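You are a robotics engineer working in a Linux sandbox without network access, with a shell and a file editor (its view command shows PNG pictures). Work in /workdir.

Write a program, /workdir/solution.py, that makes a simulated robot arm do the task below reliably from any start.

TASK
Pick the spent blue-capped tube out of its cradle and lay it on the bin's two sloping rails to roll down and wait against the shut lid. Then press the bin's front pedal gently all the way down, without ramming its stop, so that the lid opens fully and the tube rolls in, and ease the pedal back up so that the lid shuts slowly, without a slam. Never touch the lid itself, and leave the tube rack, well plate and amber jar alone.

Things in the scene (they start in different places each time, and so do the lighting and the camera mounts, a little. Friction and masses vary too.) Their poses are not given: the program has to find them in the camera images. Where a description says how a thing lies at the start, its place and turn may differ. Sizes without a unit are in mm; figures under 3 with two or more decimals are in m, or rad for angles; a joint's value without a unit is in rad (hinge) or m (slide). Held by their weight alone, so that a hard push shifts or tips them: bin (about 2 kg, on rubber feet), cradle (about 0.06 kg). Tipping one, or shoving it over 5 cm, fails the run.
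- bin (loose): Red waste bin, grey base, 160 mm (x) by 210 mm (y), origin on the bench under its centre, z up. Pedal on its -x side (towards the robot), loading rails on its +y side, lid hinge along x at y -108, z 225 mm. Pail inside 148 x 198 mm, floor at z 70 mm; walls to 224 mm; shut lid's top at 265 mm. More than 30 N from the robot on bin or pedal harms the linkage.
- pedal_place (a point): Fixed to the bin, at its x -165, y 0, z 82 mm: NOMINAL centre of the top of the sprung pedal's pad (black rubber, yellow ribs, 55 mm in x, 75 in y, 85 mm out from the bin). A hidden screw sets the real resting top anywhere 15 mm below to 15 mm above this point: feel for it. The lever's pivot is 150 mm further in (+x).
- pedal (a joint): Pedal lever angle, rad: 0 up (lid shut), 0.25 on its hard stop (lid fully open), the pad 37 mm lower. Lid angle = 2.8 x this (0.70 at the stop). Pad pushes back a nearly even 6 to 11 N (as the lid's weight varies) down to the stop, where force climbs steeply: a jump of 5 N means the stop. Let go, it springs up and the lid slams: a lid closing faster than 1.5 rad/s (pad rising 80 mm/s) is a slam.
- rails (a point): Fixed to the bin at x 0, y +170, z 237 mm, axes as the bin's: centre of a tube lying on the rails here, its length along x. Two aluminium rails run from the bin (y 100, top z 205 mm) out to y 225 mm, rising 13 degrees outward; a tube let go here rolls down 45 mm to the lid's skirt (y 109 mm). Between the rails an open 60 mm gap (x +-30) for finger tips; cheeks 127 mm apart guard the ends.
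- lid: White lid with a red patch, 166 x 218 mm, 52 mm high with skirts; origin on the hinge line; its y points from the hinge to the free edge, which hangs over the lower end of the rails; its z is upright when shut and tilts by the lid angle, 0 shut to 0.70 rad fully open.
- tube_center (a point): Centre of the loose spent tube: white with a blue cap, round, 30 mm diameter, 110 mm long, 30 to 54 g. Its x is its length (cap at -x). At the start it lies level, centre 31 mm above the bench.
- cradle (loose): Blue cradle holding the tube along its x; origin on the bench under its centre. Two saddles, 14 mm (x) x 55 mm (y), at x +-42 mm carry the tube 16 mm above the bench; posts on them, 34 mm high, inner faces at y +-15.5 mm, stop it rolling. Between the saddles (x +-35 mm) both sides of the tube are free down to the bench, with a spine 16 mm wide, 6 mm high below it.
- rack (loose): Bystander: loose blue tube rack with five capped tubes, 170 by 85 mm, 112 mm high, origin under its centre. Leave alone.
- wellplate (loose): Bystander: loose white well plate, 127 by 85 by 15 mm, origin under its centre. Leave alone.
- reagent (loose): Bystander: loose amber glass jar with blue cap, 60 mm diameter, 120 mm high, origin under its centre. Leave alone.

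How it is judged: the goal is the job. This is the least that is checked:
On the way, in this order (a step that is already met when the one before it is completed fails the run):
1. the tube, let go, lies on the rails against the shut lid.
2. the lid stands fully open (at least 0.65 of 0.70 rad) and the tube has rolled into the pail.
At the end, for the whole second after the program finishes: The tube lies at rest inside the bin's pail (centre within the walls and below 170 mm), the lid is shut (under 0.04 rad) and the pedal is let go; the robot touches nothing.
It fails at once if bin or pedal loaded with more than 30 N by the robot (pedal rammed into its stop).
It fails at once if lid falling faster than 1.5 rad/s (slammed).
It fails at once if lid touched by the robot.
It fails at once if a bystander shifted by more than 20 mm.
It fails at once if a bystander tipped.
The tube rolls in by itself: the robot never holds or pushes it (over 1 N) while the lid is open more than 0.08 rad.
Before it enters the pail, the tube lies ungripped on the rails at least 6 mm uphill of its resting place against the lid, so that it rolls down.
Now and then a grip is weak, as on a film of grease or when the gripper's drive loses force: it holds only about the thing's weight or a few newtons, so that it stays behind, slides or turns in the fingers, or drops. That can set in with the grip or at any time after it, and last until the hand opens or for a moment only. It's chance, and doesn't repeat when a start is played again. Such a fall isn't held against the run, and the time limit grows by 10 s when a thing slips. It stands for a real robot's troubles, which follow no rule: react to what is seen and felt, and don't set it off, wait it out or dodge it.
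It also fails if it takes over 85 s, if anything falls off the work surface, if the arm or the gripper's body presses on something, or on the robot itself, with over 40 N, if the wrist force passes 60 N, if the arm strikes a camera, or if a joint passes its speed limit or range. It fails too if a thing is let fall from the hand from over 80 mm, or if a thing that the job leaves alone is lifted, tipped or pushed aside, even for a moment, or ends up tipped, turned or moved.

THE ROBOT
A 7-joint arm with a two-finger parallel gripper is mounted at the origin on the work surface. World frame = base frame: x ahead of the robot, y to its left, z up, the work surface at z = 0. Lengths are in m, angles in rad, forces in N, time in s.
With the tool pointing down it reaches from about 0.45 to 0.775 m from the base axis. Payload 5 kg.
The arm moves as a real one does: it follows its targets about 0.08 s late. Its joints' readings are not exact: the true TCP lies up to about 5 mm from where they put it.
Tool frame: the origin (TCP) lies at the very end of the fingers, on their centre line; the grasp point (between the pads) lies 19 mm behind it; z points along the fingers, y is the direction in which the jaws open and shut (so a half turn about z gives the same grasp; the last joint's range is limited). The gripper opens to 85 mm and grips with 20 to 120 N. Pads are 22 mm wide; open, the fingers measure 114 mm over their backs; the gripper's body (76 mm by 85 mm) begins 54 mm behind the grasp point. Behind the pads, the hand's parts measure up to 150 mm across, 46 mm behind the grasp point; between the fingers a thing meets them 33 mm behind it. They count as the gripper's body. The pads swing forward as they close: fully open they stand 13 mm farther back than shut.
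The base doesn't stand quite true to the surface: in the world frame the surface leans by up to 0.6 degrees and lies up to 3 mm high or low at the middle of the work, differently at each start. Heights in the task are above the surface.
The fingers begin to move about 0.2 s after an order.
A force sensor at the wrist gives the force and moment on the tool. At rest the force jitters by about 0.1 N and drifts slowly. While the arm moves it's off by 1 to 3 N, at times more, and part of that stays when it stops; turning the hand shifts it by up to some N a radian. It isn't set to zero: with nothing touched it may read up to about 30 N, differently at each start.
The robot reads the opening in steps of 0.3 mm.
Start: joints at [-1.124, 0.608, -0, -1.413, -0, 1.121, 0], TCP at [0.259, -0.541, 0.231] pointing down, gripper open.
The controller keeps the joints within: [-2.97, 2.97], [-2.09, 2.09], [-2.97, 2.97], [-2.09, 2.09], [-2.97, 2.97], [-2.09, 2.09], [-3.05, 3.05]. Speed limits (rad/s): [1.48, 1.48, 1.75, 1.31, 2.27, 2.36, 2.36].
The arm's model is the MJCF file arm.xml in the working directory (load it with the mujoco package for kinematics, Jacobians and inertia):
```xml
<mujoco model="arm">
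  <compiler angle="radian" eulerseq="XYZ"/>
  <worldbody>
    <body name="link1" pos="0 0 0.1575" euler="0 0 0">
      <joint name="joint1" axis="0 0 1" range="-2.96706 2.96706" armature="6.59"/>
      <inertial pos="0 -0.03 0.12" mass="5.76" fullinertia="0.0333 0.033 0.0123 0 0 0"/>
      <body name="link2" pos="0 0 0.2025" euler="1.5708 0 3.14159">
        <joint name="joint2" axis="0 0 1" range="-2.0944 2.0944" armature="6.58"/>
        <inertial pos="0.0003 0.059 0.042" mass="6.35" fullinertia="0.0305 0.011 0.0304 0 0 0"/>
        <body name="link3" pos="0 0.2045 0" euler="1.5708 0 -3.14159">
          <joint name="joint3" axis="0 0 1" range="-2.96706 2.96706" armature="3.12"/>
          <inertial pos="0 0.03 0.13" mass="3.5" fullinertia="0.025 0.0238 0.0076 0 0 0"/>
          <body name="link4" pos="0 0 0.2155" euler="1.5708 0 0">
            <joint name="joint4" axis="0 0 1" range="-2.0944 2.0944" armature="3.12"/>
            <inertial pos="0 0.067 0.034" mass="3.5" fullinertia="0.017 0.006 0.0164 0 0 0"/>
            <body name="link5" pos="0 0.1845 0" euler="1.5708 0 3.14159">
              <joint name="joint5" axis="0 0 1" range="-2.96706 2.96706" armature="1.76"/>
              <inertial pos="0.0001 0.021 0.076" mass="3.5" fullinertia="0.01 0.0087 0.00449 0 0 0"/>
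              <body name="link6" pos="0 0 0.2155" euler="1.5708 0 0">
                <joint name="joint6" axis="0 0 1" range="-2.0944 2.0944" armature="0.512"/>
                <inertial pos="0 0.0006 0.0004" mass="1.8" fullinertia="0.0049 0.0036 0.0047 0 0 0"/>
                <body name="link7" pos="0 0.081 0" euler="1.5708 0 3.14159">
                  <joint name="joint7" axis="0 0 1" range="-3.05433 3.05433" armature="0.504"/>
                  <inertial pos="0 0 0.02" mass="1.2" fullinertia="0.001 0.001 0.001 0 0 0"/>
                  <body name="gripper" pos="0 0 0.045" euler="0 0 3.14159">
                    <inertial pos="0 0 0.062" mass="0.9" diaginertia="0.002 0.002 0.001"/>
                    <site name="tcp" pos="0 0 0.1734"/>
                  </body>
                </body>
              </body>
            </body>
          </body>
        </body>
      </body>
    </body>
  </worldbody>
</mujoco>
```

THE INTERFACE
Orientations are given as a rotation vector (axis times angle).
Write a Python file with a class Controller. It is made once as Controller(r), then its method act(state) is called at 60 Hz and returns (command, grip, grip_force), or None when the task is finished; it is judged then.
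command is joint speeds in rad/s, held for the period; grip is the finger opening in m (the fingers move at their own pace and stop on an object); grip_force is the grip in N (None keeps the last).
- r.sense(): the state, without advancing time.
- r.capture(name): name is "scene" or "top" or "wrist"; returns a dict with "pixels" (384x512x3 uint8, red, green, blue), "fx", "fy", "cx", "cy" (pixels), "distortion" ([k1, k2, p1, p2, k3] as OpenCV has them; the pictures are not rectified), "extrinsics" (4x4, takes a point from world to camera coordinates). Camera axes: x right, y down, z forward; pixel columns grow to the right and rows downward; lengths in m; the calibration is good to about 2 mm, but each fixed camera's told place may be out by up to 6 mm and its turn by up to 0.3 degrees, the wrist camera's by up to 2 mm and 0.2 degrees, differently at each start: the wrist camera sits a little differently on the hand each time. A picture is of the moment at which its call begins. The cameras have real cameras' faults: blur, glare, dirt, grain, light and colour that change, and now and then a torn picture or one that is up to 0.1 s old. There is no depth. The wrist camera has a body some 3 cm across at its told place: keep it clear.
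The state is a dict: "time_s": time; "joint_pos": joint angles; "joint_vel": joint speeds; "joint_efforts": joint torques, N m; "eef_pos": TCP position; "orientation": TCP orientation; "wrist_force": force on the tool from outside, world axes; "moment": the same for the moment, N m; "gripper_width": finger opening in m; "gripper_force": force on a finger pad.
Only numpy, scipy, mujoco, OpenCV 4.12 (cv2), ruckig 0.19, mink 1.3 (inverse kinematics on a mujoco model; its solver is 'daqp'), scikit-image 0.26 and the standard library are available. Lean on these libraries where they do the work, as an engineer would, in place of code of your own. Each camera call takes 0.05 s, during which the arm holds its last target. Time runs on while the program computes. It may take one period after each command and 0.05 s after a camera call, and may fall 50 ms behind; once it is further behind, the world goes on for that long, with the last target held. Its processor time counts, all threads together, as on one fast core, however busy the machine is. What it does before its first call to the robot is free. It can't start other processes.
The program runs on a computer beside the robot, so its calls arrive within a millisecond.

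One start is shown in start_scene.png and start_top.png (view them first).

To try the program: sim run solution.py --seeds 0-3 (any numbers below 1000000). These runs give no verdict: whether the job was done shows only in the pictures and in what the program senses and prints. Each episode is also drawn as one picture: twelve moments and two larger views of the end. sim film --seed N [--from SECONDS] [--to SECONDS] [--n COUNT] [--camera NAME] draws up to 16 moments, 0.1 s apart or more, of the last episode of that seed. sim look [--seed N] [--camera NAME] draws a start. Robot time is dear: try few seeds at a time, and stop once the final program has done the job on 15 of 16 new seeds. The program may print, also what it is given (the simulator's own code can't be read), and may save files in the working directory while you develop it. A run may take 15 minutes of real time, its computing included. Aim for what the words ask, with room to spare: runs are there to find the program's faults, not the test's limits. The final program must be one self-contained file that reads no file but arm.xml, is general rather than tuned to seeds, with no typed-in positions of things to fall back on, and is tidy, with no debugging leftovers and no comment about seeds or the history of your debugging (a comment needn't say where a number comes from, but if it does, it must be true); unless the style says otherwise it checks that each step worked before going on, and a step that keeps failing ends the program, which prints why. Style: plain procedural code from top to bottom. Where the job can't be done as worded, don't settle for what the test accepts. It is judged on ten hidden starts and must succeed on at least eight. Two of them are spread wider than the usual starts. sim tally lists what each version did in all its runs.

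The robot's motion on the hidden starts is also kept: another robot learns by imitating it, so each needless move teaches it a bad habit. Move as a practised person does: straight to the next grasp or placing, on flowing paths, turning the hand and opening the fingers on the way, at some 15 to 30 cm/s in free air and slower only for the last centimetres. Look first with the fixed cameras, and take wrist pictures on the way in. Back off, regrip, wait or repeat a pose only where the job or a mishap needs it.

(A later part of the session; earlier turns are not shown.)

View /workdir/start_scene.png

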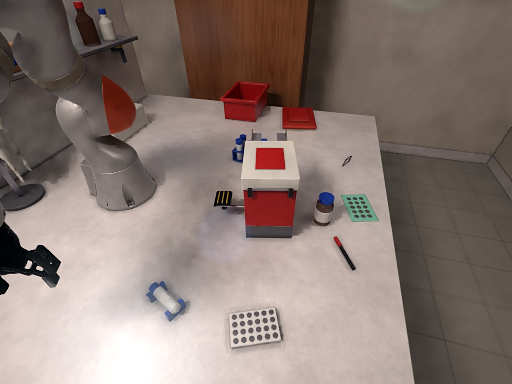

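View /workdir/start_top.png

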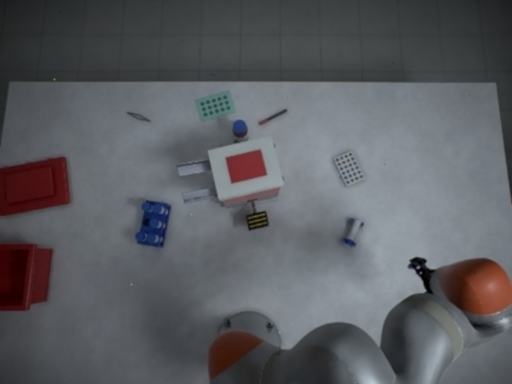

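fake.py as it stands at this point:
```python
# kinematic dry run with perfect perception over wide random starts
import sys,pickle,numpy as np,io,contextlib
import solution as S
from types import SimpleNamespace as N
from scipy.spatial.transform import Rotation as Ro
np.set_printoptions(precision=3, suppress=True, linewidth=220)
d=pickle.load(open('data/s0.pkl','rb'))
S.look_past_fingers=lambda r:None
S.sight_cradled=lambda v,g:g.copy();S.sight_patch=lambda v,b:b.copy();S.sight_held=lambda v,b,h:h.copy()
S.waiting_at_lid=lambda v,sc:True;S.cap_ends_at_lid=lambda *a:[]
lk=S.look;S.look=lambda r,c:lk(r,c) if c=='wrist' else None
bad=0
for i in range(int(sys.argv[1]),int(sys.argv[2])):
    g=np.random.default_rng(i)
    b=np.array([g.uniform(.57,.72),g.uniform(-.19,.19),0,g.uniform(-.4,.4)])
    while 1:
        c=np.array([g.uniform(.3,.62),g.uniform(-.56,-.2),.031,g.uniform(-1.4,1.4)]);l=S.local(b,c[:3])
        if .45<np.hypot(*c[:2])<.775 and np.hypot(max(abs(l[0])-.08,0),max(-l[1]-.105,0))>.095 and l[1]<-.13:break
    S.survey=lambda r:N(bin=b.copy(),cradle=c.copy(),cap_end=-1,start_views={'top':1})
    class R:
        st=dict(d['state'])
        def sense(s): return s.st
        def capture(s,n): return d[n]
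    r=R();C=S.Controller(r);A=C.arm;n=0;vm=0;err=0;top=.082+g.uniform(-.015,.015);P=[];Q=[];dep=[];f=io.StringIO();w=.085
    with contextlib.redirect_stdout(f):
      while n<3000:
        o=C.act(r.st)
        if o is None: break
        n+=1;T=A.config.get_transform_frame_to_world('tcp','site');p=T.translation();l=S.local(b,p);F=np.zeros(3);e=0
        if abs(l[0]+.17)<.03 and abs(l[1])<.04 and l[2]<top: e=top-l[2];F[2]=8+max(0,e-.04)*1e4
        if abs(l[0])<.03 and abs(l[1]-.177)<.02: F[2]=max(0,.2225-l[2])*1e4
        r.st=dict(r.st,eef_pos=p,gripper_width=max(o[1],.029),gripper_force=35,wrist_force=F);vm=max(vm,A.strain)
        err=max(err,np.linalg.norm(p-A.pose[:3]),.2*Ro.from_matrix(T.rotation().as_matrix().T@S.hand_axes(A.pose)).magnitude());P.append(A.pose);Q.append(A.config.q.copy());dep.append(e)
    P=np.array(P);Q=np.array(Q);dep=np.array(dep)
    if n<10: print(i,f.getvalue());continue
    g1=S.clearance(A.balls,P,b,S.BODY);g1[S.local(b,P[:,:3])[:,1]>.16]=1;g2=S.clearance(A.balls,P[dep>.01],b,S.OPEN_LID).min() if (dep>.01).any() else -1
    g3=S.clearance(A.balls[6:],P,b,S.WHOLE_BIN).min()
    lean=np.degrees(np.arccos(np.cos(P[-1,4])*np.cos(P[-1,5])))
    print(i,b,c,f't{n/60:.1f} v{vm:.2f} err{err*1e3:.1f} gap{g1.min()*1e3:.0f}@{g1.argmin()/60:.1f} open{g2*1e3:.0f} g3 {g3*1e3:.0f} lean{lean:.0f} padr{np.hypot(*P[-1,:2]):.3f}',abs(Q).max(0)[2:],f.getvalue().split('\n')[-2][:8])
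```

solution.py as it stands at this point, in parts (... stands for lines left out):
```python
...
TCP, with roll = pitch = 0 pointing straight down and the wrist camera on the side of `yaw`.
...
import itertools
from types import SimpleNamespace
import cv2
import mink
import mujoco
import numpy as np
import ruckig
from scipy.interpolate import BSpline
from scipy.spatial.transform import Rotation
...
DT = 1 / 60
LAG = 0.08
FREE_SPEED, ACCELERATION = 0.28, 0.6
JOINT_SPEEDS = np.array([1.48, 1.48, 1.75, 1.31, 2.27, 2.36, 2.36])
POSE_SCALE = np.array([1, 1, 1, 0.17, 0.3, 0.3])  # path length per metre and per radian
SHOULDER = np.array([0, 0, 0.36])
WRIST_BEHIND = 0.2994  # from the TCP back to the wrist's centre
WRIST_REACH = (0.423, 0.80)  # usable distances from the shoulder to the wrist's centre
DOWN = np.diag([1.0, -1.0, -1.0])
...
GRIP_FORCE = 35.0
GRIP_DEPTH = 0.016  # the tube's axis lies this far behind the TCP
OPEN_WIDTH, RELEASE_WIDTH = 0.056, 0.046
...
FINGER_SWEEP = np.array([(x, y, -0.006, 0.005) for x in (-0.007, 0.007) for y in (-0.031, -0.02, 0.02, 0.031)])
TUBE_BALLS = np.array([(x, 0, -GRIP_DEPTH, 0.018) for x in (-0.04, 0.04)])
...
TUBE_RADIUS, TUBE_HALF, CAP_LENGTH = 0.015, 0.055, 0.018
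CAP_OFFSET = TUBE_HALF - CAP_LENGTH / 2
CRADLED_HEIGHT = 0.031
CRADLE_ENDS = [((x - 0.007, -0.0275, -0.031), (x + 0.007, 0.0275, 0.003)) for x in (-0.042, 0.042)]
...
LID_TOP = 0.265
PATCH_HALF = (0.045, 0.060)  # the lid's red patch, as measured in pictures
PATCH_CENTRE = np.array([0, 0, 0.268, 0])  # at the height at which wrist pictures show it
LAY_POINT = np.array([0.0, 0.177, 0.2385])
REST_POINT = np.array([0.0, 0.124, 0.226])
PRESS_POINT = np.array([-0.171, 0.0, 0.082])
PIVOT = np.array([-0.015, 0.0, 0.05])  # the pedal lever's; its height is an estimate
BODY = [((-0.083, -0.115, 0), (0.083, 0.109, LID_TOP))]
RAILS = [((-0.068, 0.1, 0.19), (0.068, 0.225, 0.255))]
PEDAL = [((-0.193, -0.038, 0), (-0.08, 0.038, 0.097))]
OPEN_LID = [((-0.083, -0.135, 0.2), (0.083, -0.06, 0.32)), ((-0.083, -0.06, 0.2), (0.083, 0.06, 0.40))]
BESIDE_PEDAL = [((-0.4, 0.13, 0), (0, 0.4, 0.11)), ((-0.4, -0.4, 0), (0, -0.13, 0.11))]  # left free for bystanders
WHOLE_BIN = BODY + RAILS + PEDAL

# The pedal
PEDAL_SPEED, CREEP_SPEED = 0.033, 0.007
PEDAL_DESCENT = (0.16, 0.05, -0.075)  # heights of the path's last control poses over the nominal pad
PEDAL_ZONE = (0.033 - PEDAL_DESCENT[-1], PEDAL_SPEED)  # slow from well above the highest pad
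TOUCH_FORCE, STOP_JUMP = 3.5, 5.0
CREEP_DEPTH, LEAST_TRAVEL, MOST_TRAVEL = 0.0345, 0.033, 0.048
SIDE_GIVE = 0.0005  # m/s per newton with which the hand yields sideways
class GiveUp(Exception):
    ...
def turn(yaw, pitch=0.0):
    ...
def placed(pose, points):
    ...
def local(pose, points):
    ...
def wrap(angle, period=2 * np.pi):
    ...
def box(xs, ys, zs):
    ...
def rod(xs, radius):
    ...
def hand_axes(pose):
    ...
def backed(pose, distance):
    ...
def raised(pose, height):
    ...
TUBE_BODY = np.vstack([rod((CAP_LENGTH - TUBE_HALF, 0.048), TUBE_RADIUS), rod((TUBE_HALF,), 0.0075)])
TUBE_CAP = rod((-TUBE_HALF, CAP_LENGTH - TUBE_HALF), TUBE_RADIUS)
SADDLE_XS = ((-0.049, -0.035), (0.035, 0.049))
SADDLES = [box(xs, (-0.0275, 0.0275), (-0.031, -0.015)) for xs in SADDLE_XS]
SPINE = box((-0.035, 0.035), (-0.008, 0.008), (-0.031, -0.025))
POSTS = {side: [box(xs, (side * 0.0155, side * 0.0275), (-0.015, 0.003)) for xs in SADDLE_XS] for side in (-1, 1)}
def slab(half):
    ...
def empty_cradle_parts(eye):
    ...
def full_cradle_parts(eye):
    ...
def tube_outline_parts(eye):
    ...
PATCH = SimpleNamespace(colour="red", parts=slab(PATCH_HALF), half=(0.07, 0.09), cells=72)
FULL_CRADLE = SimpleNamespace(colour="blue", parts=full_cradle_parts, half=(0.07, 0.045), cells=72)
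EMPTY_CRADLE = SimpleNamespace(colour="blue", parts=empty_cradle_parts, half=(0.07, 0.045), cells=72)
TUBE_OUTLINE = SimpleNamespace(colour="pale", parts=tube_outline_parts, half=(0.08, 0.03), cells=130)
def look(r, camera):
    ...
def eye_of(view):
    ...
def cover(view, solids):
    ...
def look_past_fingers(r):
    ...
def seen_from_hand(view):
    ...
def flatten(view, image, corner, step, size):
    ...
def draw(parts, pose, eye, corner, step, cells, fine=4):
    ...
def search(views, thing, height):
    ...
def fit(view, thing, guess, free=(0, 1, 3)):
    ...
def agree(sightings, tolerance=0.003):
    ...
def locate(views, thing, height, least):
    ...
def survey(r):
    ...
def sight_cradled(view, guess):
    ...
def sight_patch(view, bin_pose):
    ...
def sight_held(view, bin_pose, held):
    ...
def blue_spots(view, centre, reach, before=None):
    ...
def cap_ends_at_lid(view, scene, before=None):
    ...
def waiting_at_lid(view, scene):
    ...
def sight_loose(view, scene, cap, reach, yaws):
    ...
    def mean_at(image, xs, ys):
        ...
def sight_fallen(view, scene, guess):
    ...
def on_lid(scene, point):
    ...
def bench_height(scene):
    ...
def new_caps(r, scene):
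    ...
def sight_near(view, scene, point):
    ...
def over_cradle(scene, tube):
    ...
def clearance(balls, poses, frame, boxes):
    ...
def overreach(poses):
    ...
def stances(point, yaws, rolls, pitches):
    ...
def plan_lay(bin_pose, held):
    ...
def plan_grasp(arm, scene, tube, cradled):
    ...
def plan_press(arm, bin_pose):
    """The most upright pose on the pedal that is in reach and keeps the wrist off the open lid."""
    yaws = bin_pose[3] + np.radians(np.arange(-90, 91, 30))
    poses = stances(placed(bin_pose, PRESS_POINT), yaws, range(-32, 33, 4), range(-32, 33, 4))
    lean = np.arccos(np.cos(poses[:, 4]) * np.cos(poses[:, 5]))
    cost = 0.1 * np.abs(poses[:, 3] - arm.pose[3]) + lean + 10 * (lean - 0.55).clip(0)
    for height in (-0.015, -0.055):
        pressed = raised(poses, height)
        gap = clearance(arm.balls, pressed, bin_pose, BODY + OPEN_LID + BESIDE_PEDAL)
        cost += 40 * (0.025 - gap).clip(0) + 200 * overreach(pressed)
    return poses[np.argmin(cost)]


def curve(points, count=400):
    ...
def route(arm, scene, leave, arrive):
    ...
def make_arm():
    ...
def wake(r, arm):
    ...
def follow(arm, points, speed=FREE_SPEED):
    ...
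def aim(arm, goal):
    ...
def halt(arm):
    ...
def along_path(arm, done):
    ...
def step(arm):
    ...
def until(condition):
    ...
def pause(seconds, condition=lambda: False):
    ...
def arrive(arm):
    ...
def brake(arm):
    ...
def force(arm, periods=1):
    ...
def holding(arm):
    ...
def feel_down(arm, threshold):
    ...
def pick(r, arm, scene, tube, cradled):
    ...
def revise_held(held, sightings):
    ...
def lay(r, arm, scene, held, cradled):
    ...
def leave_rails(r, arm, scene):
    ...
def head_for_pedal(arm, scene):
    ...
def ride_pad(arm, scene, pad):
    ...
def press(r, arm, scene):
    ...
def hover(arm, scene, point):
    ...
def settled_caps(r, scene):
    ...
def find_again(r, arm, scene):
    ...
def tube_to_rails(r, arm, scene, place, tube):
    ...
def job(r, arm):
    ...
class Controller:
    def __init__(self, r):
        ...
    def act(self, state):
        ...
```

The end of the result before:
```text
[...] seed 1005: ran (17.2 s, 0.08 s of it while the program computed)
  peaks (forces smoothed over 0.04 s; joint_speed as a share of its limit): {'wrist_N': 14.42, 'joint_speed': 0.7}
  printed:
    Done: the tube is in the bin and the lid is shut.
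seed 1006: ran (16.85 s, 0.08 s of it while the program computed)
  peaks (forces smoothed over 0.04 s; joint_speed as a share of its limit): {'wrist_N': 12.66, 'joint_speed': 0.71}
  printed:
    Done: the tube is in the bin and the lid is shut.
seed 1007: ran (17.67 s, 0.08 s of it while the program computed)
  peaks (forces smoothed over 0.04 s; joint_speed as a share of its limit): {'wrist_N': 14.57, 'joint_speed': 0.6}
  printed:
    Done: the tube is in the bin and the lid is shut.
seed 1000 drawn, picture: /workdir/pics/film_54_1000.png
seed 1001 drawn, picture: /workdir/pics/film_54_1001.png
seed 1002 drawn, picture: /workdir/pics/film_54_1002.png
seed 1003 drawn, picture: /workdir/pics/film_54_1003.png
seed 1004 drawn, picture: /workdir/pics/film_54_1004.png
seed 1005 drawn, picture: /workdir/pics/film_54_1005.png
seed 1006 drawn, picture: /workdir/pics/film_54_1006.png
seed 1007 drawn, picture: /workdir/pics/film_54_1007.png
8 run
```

```bash
cd /workdir; sim run solution.py --seeds 1008-1015 --film | grep -v drawn; python - <<'E'
import cv2,glob,numpy as np
fs=[glob.glob(f'pics/film_*_{s}.png')[0] for s in range(1000,1016)]
T=[]
for f in fs:
    im=cv2.imread(f)
    T.append(np.hstack([im[470:640,690:840],im[470:640,990:1140][:, :0],im[470:640,90:240],cv2.resize(im[770:1040,720:1060],(214,170),interpolation=cv2.INTER_AREA)]))
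    T[-1]=np.hstack([im[470:640,90:240],im[470:640,390:540],cv2.resize(im[770:1040,720:1060],(214,170),interpolation=cv2.INTER_AREA)])
cv2.imwrite('pics/z.png',cv2.resize(np.vstack([np.hstack(T[k:k+2]) for k in range(0,16,2)]),None,fx=1.4,fy=1.4,interpolation=cv2.INTER_CUBIC))
E
sim film --seed 1003 --from 7 --to 16 --n 16 --camera top
```

View /workdir/pics/z.png

```text
seed 1008: ran (16.91 s, 0.09 s of it while the program computed)
  peaks (forces smoothed over 0.04 s; joint_speed as a share of its limit): {'wrist_N': 13.39, 'joint_speed': 0.67}
  printed:
    Done: the tube is in the bin and the lid is shut.
seed 1009: ran (16.89 s, 0.07 s of it while the program computed)
  peaks (forces smoothed over 0.04 s; joint_speed as a share of its limit): {'wrist_N': 14.35, 'joint_speed': 0.7}
  printed:
    Done: the tube is in the bin and the lid is shut.
seed 1010: ran (16.98 s, 0.08 s of it while the program computed)
  peaks (forces smoothed over 0.04 s; joint_speed as a share of its limit): {'wrist_N': 13.51, 'joint_speed': 0.68}
  printed:
    Done: the tube is in the bin and the lid is shut.
seed 1011: ran (18.0 s, 0.08 s of it while the program computed)
  peaks (forces smoothed over 0.04 s; joint_speed as a share of its limit): {'wrist_N': 14.27, 'joint_speed': 0.7}
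  printed:
    Done: the tube is in the bin and the lid is shut.
seed 1012: ran (18.38 s, 0.08 s of it while the program computed)
  peaks (forces smoothed over 0.04 s; joint_speed as a share of its limit): {'wrist_N': 13.52, 'joint_speed': 0.7}
  printed:
    Done: the tube is in the bin and the lid is shut.
seed 1013: ran (16.72 s, 0.09 s of it while the program computed)
  peaks (forces smoothed over 0.04 s; joint_speed as a share of its limit): {'wrist_N': 14.5, 'joint_speed': 0.69}
  printed:
    Done: the tube is in the bin and the lid is shut.
seed 1014: ran (17.79 s, 0.09 s of it while the program computed)
  peaks (forces smoothed over 0.04 s; joint_speed as a share of its limit): {'wrist_N': 13.93, 'joint_speed': 0.69}
  printed:
    Done: the tube is in the bin and the lid is shut.
seed 1015: ran (18.65 s, 0.12 s of it while the program computed)
  peaks (forces smoothed over 0.04 s; joint_speed as a share of its limit): {'wrist_N': 13.51, 'joint_speed': 0.57}
  printed:
    Done: the tube is in the bin and the lid is shut.
8 run
picture: /workdir/pics/part_3_1003.png
```

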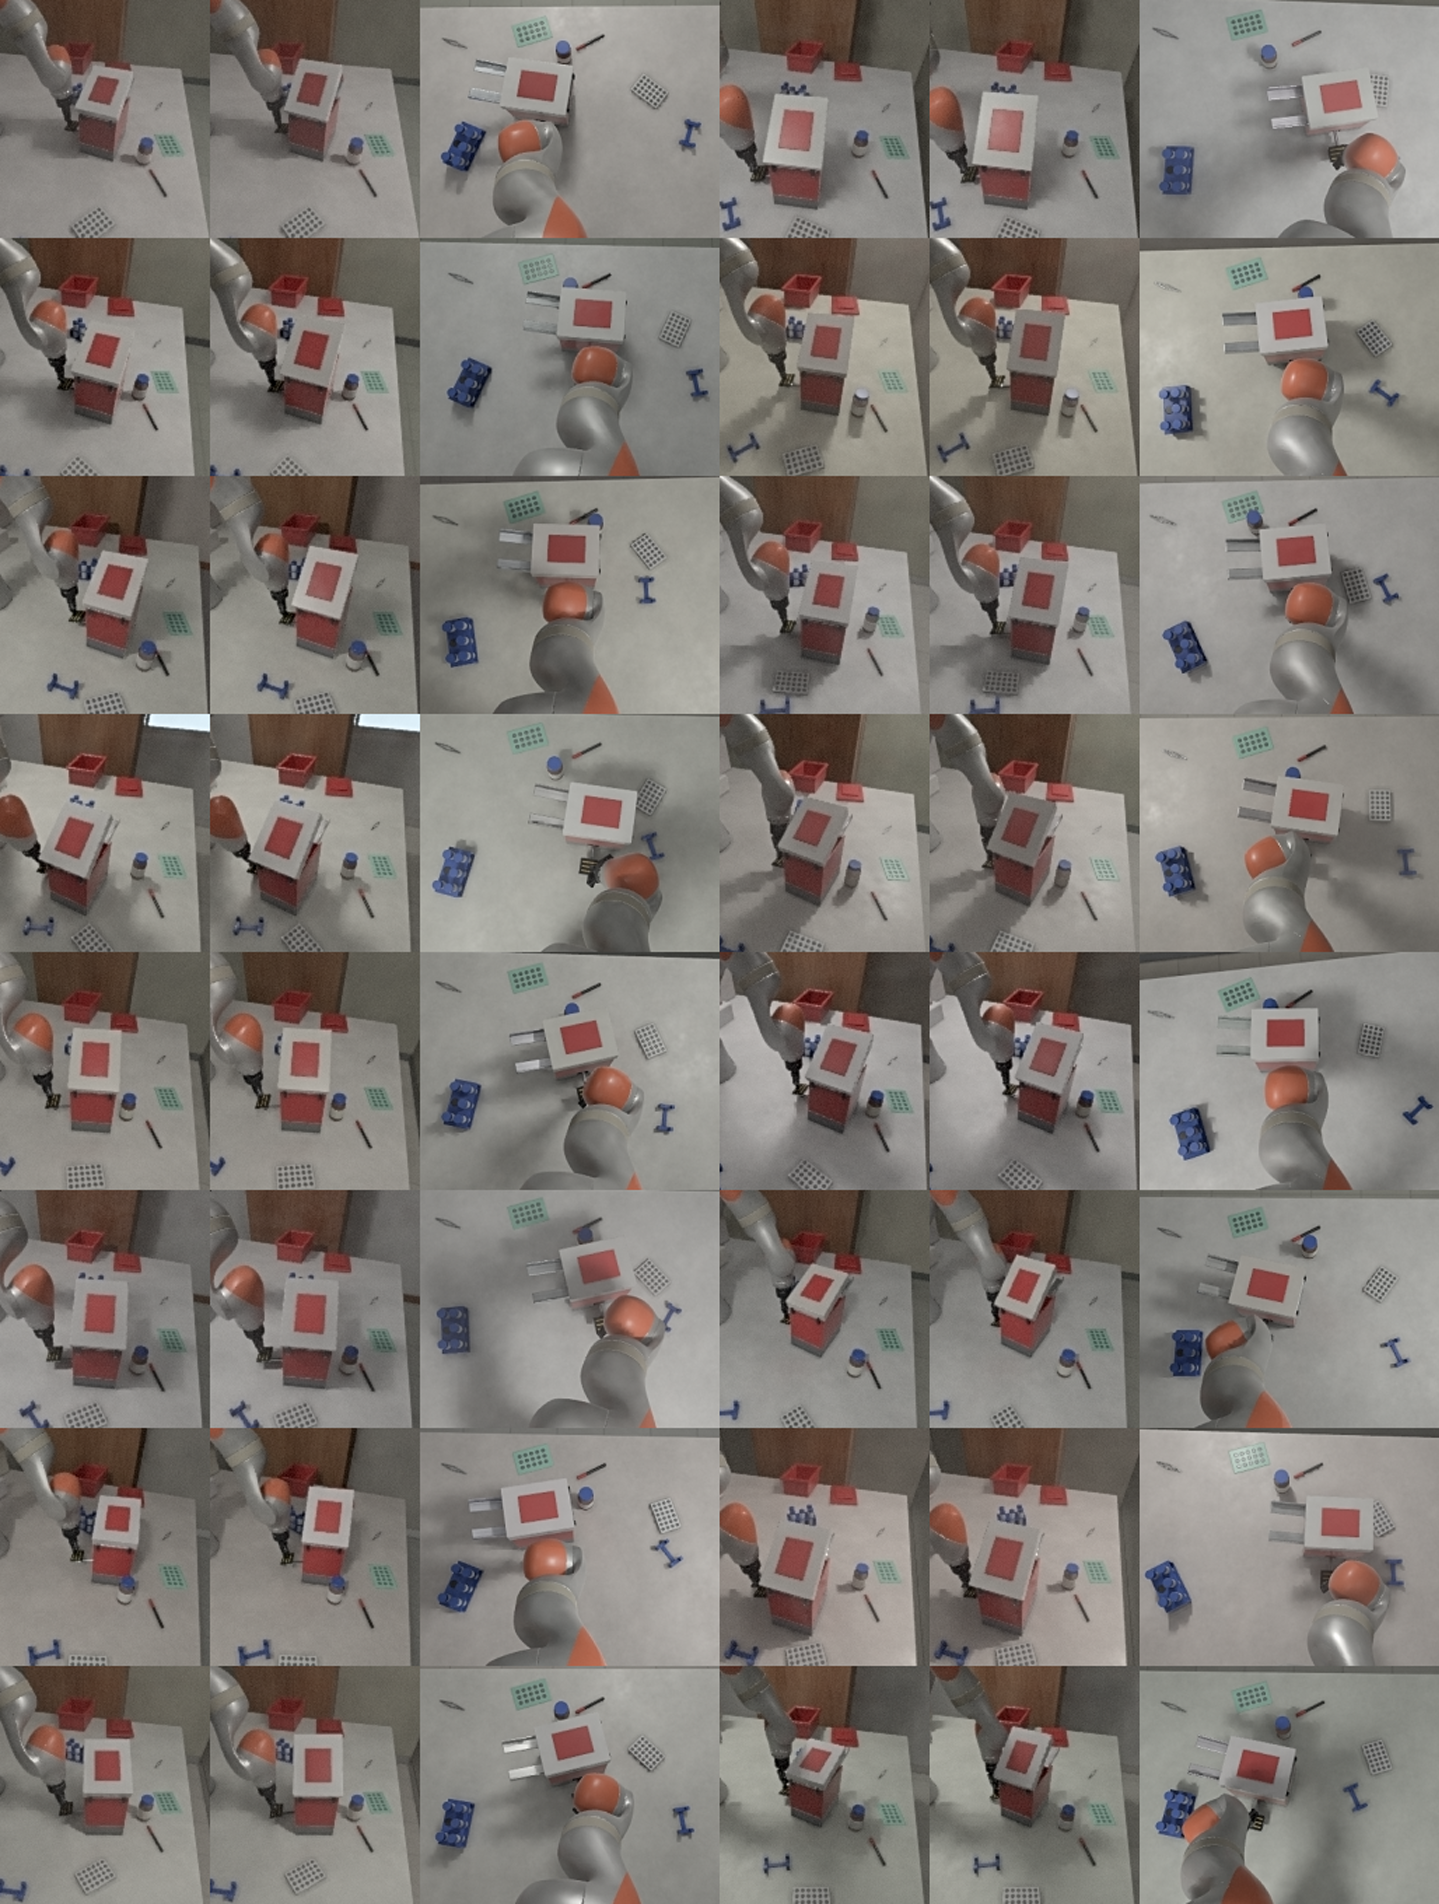

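```bash
cd /workdir; sim film --seed 1015 --from 14 --to 15.2 --n 4 --camera top; sim film --seed 1015 --from 14 --to 15.2 --n 4 --camera scene;  sim film --seed 1011 --from 13.6 --to 14.6 --n 4 --camera top; python - <<'E'
import cv2,numpy as np
I=[cv2.imread(f'pics/part_{k}.png') for k in ('4_1015','5_1015','6_1011')]
print([i.shape for i in I])
E
```

View /workdir/pics/part_4_1015.png

View /workdir/pics/part_5_1015.png

```text
picture: /workdir/pics/part_4_1015.png
picture: /workdir/pics/part_5_1015.png
picture: /workdir/pics/part_6_1011.png
[(900, 1200, 3), (900, 1200, 3), (900, 1200, 3)]
```

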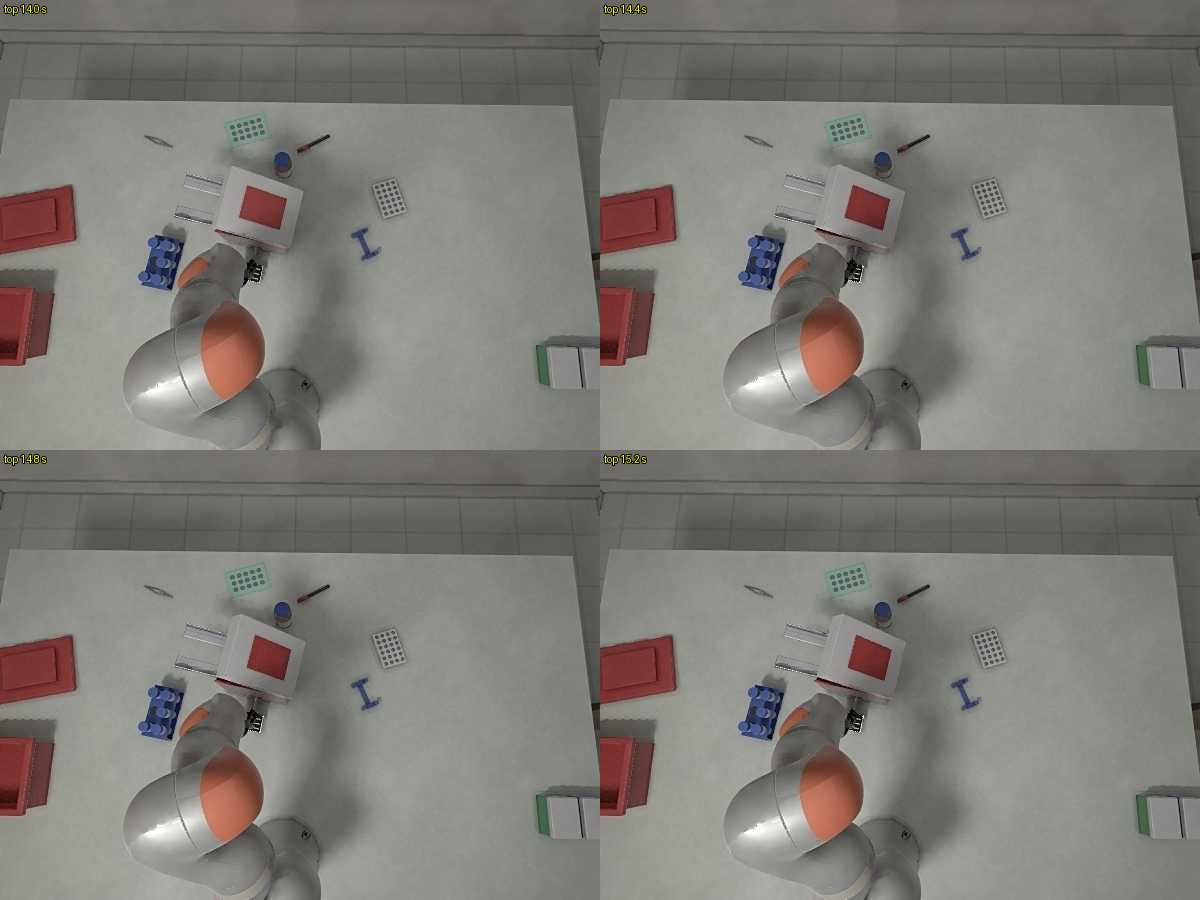

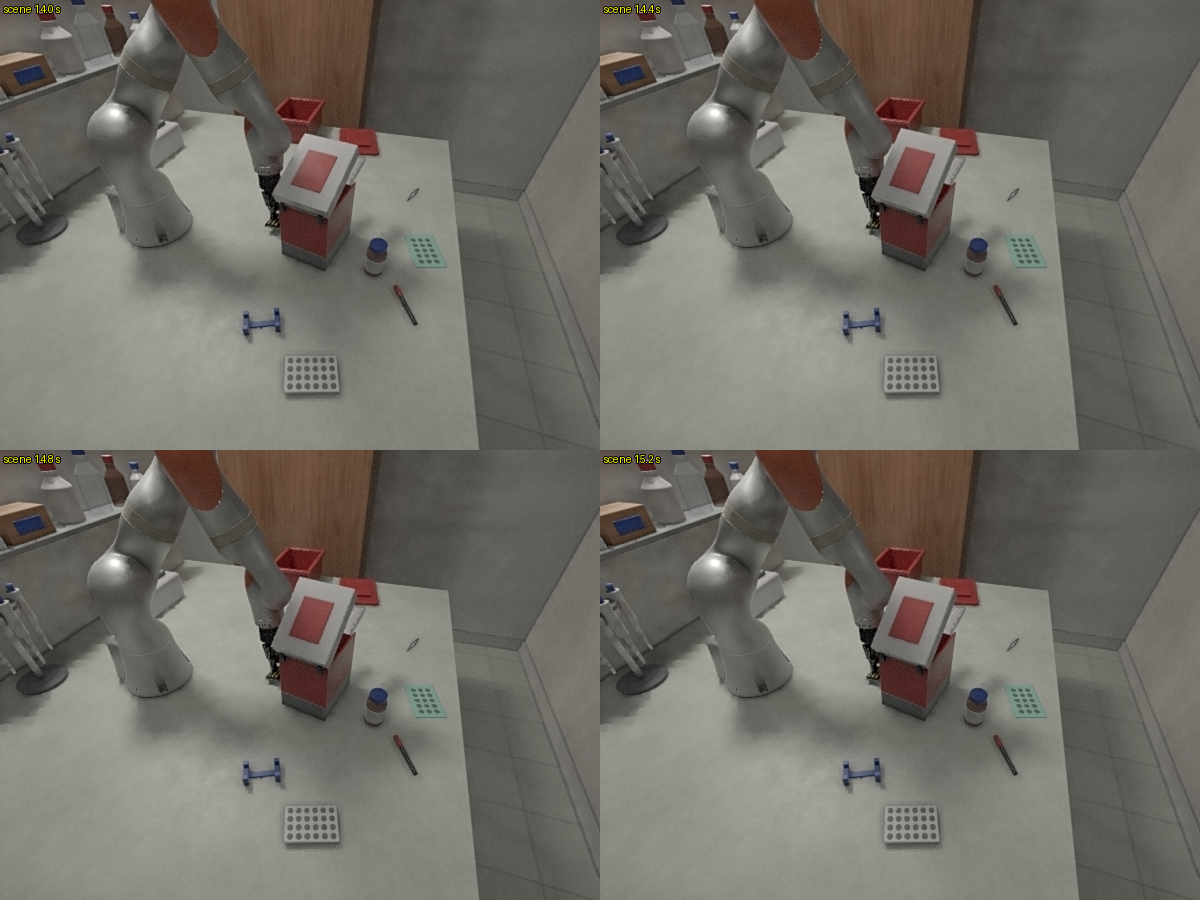

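```bash
cd /workdir; cat > sw.py <<'E'
import numpy as np,solution as S,pickle,mink
from types import SimpleNamespace as N
d=pickle.load(open('data/s0.pkl','rb'))
class R:
    def sense(s): return d['state']
    def capture(s,n): return d[n]
A=S.make_arm();S.wake(R(),A);g=np.random.default_rng(0);out=[]
for i in range(300):
    b=np.array([g.uniform(.58,.71),g.uniform(-.18,.18),0,g.uniform(-.33,.33)])
    A.pose=np.r_[0,0,0,b[3],0,0];p=S.plan_press(A,b)
    A.config.update(np.array([np.arctan2(p[1],p[0]),.5,0,-1.9,0,.7,0]))
    m=9;mf=9;e=0
    for top in (-.015,0,.015):
      for f in np.linspace(0,1,6):
        q=S.raised(p,top-.04*f);A.hand_task.set_target(mink.SE3.from_rotation_and_translation(mink.SO3.from_matrix(S.hand_axes(q)),q[:3]))
        for k in range(80 if (top,f)==(-.015,0) else 8): A.config.integrate_inplace(mink.solve_ik(A.config,[A.hand_task,A.elbow_task],.05,'daqp',damping=1e-5,limits=A.limits),.05)
        e=max(e,np.linalg.norm(A.config.get_transform_frame_to_world('tcp','site').translation()-q[:3]))
        T=A.config.get_transform_frame_to_world('link6','body');T5=A.config.get_transform_frame_to_world('link5','body');w=T.translation();ax=T5.rotation().as_matrix()[:,1]
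        a=.7*f
        def dist(x):
            l=S.local(b,x)-[0,-.108,.225];l=np.array([l[0],l[1]*np.cos(a)+l[2]*np.sin(a),-l[1]*np.sin(a)+l[2]*np.cos(a)])
            return np.linalg.norm(np.maximum([-.083,0,-.012]-l,l-[.083,.218,.04]).clip(0))
        m=min(m,dist(w));mf=min(mf,dist(w+.059*ax)-.055,dist(w-.059*ax)-.055)
    out.append((m,mf,e,np.degrees(np.arccos(np.cos(p[4])*np.cos(p[5]))),np.hypot(*p[:2]),*b[[0,1,3]]))
o=np.array(out);np.set_printoptions(precision=3,suppress=True)
print('wrist-centre dist, side-bulge gap, ik err, lean, pad r, bin');print(o[np.argsort(o[:,1])[:10]]);print(np.percentile(o[:,:4],[0,5,50,95,100],axis=0))
E
python sw.py
python - <<'E'
exec(open('ed.py').read())
rep("OPEN_LID = [((-0.083, -0.135, 0.2), (0.083, -0.06, 0.32)), ((-0.083, -0.06, 0.2), (0.083, 0.06, 0.40))]",
"""LID_SWEEP = [((-0.083, -0.135, 0.2), (0.083, -0.06, 0.32)), ((-0.083, -0.06, 0.2), (0.083, 0.075, 0.40)),
             ((-0.083, 0.075, 0.2), (0.083, 0.11, 0.35))]""")
rep("BODY + OPEN_LID","BODY + LID_SWEEP")
rep("keeps the wrist off the open lid","keeps the wrist off the rising lid")
rep("40 * (0.025 - gap).clip(0)","40 * (0.03 - gap).clip(0)")
save()
E
python sw.py
```

```text
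wrist-centre dist, side-bulge gap, ik err, lean, pad r, bin
[[ 0.12   0.011  0.    25.223  0.418  0.583  0.057 -0.059]
 [ 0.12   0.011  0.    25.223  0.422  0.591 -0.018 -0.138]
 [ 0.12   0.011  0.    25.223  0.421  0.585  0.084  0.075]
 [ 0.12   0.011  0.    25.223  0.423  0.594 -0.017 -0.07 ]
 [ 0.12   0.012  0.    25.223  0.432  0.602  0.028  0.024]
 [ 0.12   0.012  0.    25.223  0.434  0.604 -0.028 -0.08 ]
 [ 0.12   0.012  0.    25.223  0.432  0.591  0.12   0.189]
 [ 0.12   0.012  0.    25.223  0.435  0.599  0.09   0.111]
 [ 0.119  0.013  0.    25.223  0.423  0.591  0.057  0.143]
 [ 0.122  0.013  0.    30.271  0.413  0.582 -0.046 -0.109]]
[[ 0.119  0.011  0.     8.   ]
 [ 0.121  0.015  0.     8.   ]
 [ 0.124  0.038  0.     8.   ]
 [ 0.129  0.066  0.    25.223]
 [ 0.132  0.069  0.    30.857]]
wrist-centre dist, side-bulge gap, ik err, lean, pad r, bin
[[ 0.122  0.013  0.    30.271  0.413  0.582 -0.046 -0.109]
 [ 0.122  0.013  0.    30.271  0.415  0.581  0.08   0.117]
 [ 0.122  0.013  0.    30.271  0.419  0.59  -0.009 -0.047]
 [ 0.122  0.013  0.    30.271  0.423  0.594 -0.017 -0.07 ]
 [ 0.122  0.013  0.    30.271  0.427  0.582 -0.14  -0.224]
 [ 0.122  0.013  0.    30.271  0.428  0.596  0.061  0.097]
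 [ 0.123  0.016  0.    20.38   0.422  0.589 -0.     0.161]
 [ 0.123  0.017  0.    20.38   0.427  0.595 -0.026  0.082]
 [ 0.124  0.018  0.    30.857  0.415  0.581 -0.075 -0.066]
 [ 0.124  0.018  0.    30.857  0.418  0.588 -0.043 -0.046]]
[[ 0.122  0.013  0.     8.   ]
 [ 0.127  0.021  0.     8.938]
 [ 0.134  0.045  0.     8.938]
 [ 0.134  0.076  0.    29.031]
 [ 0.145  0.078  0.    30.857]]
```

```bash
cd /workdir; python - <<'E'
exec(open('ed.py').read())
rep("""LID_SWEEP = [((-0.083, -0.135, 0.2), (0.083, -0.06, 0.32)), ((-0.083, -0.06, 0.2), (0.083, 0.075, 0.40)),
             ((-0.083, 0.075, 0.2), (0.083, 0.11, 0.35))]""","OPEN_LID = [((-0.083, -0.135, 0.2), (0.083, -0.06, 0.32)), ((-0.083, -0.06, 0.2), (0.083, 0.06, 0.40))]")
rep("BODY + LID_SWEEP","BODY + OPEN_LID")
rep("keeps the wrist off the rising lid","keeps the wrist off the open lid")
rep("40 * (0.03 - gap).clip(0)","40 * (0.025 - gap).clip(0)")
save()
print('identical to tested:',open('dbg.py').read().startswith(s+open('wrap.txt').read()))
E
grep -n -i -e dbg -e seed solution.py; mkdir -p dev; mv ex*.py fake.py sw.py wk.py lg.py mont.py vis.py grab.py ed.py dev.py dbg.py *.txt *.tpl *.sh data dev/; rm -rf __pycache__; ls; sim tally | tail -8
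```

```text
identical to tested: True
arm.xml
dev
pics
solution.py
start_scene.png
start_top.png
version 14, dbg.py: 1 runs, on seeds 22; peak wrist force 14 N, highest fall 79 mm, largest shift of a thing to be left alone 1 mm
version 15, dbg.py: 1 runs, on seeds 24; peak wrist force 4 N, highest fall 114 mm, largest shift of a thing to be left alone 1 mm
version 16, dbg.py: 1 runs, on seeds 25; peak wrist force 15 N, highest fall 86 mm, largest shift of a thing to be left alone 1 mm
version 17, dbg.py: 1 runs, on seeds 26; peak wrist force 13 N, highest fall 55 mm, largest shift of a thing to be left alone 2 mm
version 18, dbg.py: 1 runs, on seeds 27; peak wrist force 43 N, highest fall 97 mm, largest shift of a thing to be left alone 21 mm
version 19, dbg.py: 1 runs, on seeds 28; peak wrist force 15 N, highest fall 118 mm, largest shift of a thing to be left alone 5 mm
version 20, dbg.py: 1 runs, on seeds 27; peak wrist force 13 N, highest fall 97 mm, largest shift of a thing to be left alone 4 mm
version 21, solution.py as it stands: 16 runs, on seeds 1000-1015; peak wrist force 15 N, highest fall 76 mm, largest shift of a thing to be left alone 2 mm
```

```bash
cd /workdir; sim tally; sim tally --help
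```

```text
versions 1-9: 28 runs
version 10, dbg.py: 1 runs, on seeds 14; peak wrist force 4 N, highest fall 175 mm, largest shift of a thing to be left alone 0 mm
version 11, dbg.py: 1 runs, on seeds 15; peak wrist force 42 N, highest fall 119 mm, largest shift of a thing to be left alone 2 mm
version 12, dbg.py: 8 runs, on seeds 16-23; peak wrist force 15 N, highest fall 80 mm, largest shift of a thing to be left alone 1 mm
version 13, dbg.py: 1 runs, on seeds 21; peak wrist force 14 N, highest fall 61 mm, largest shift of a thing to be left alone 0 mm
version 14, dbg.py: 1 runs, on seeds 22; peak wrist force 14 N, highest fall 79 mm, largest shift of a thing to be left alone 1 mm
version 15, dbg.py: 1 runs, on seeds 24; peak wrist force 4 N, highest fall 114 mm, largest shift of a thing to be left alone 1 mm
version 16, dbg.py: 1 runs, on seeds 25; peak wrist force 15 N, highest fall 86 mm, largest shift of a thing to be left alone 1 mm
version 17, dbg.py: 1 runs, on seeds 26; peak wrist force 13 N, highest fall 55 mm, largest shift of a thing to be left alone 2 mm
version 18, dbg.py: 1 runs, on seeds 27; peak wrist force 43 N, highest fall 97 mm, largest shift of a thing to be left alone 21 mm
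version 19, dbg.py: 1 runs, on seeds 28; peak wrist force 15 N, highest fall 118 mm, largest shift of a thing to be left alone 5 mm
version 20, dbg.py: 1 runs, on seeds 27; peak wrist force 13 N, highest fall 97 mm, largest shift of a thing to be left alone 4 mm
version 21, solution.py as it stands: 16 runs, on seeds 1000-1015; peak wrist force 15 N, highest fall 76 mm, largest shift of a thing to be left alone 2 mm
usage: sim tally [-h] [program]

positional arguments:
  program

options:
  -h, --help  show this help message and exit
```

```bash
cd /workdir; cat solution.py > dev/nopress.py; cat >> dev/nopress.py <<'E'

def press(r, arm, scene):
    yield from until(lambda: arm.left < arm.zones[0][0])
    yield from brake(arm)
E
sim run dev/nopress.py --seeds 1000-1002 | grep seed; sim tally dev/nopress.py | tail -3
```

```text
seed 1000: ran (12.68 s, 0.1 s of it while the program computed)
seed 1001: ran (11.64 s, 0.09 s of it while the program computed)
seed 1002: ran (12.52 s, 0.1 s of it while the program computed)
seed 1000 drawn, picture: /workdir/pics/film_65_1000.png
seed 1001 drawn, picture: /workdir/pics/film_65_1001.png
seed 1002 drawn, picture: /workdir/pics/film_65_1002.png
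version 20, dbg.py: 1 runs, on seeds 27; peak wrist force 13 N, highest fall 97 mm, largest shift of a thing to be left alone 4 mm
version 21, solution.py: 16 runs, on seeds 1000-1015; peak wrist force 15 N, highest fall 76 mm, largest shift of a thing to be left alone 2 mm
version 22, dev/nopress.py as it stands: 3 runs, on seeds 1000-1002; peak wrist force 6 N, highest fall 0 mm, largest shift of a thing to be left alone 1 mm
```

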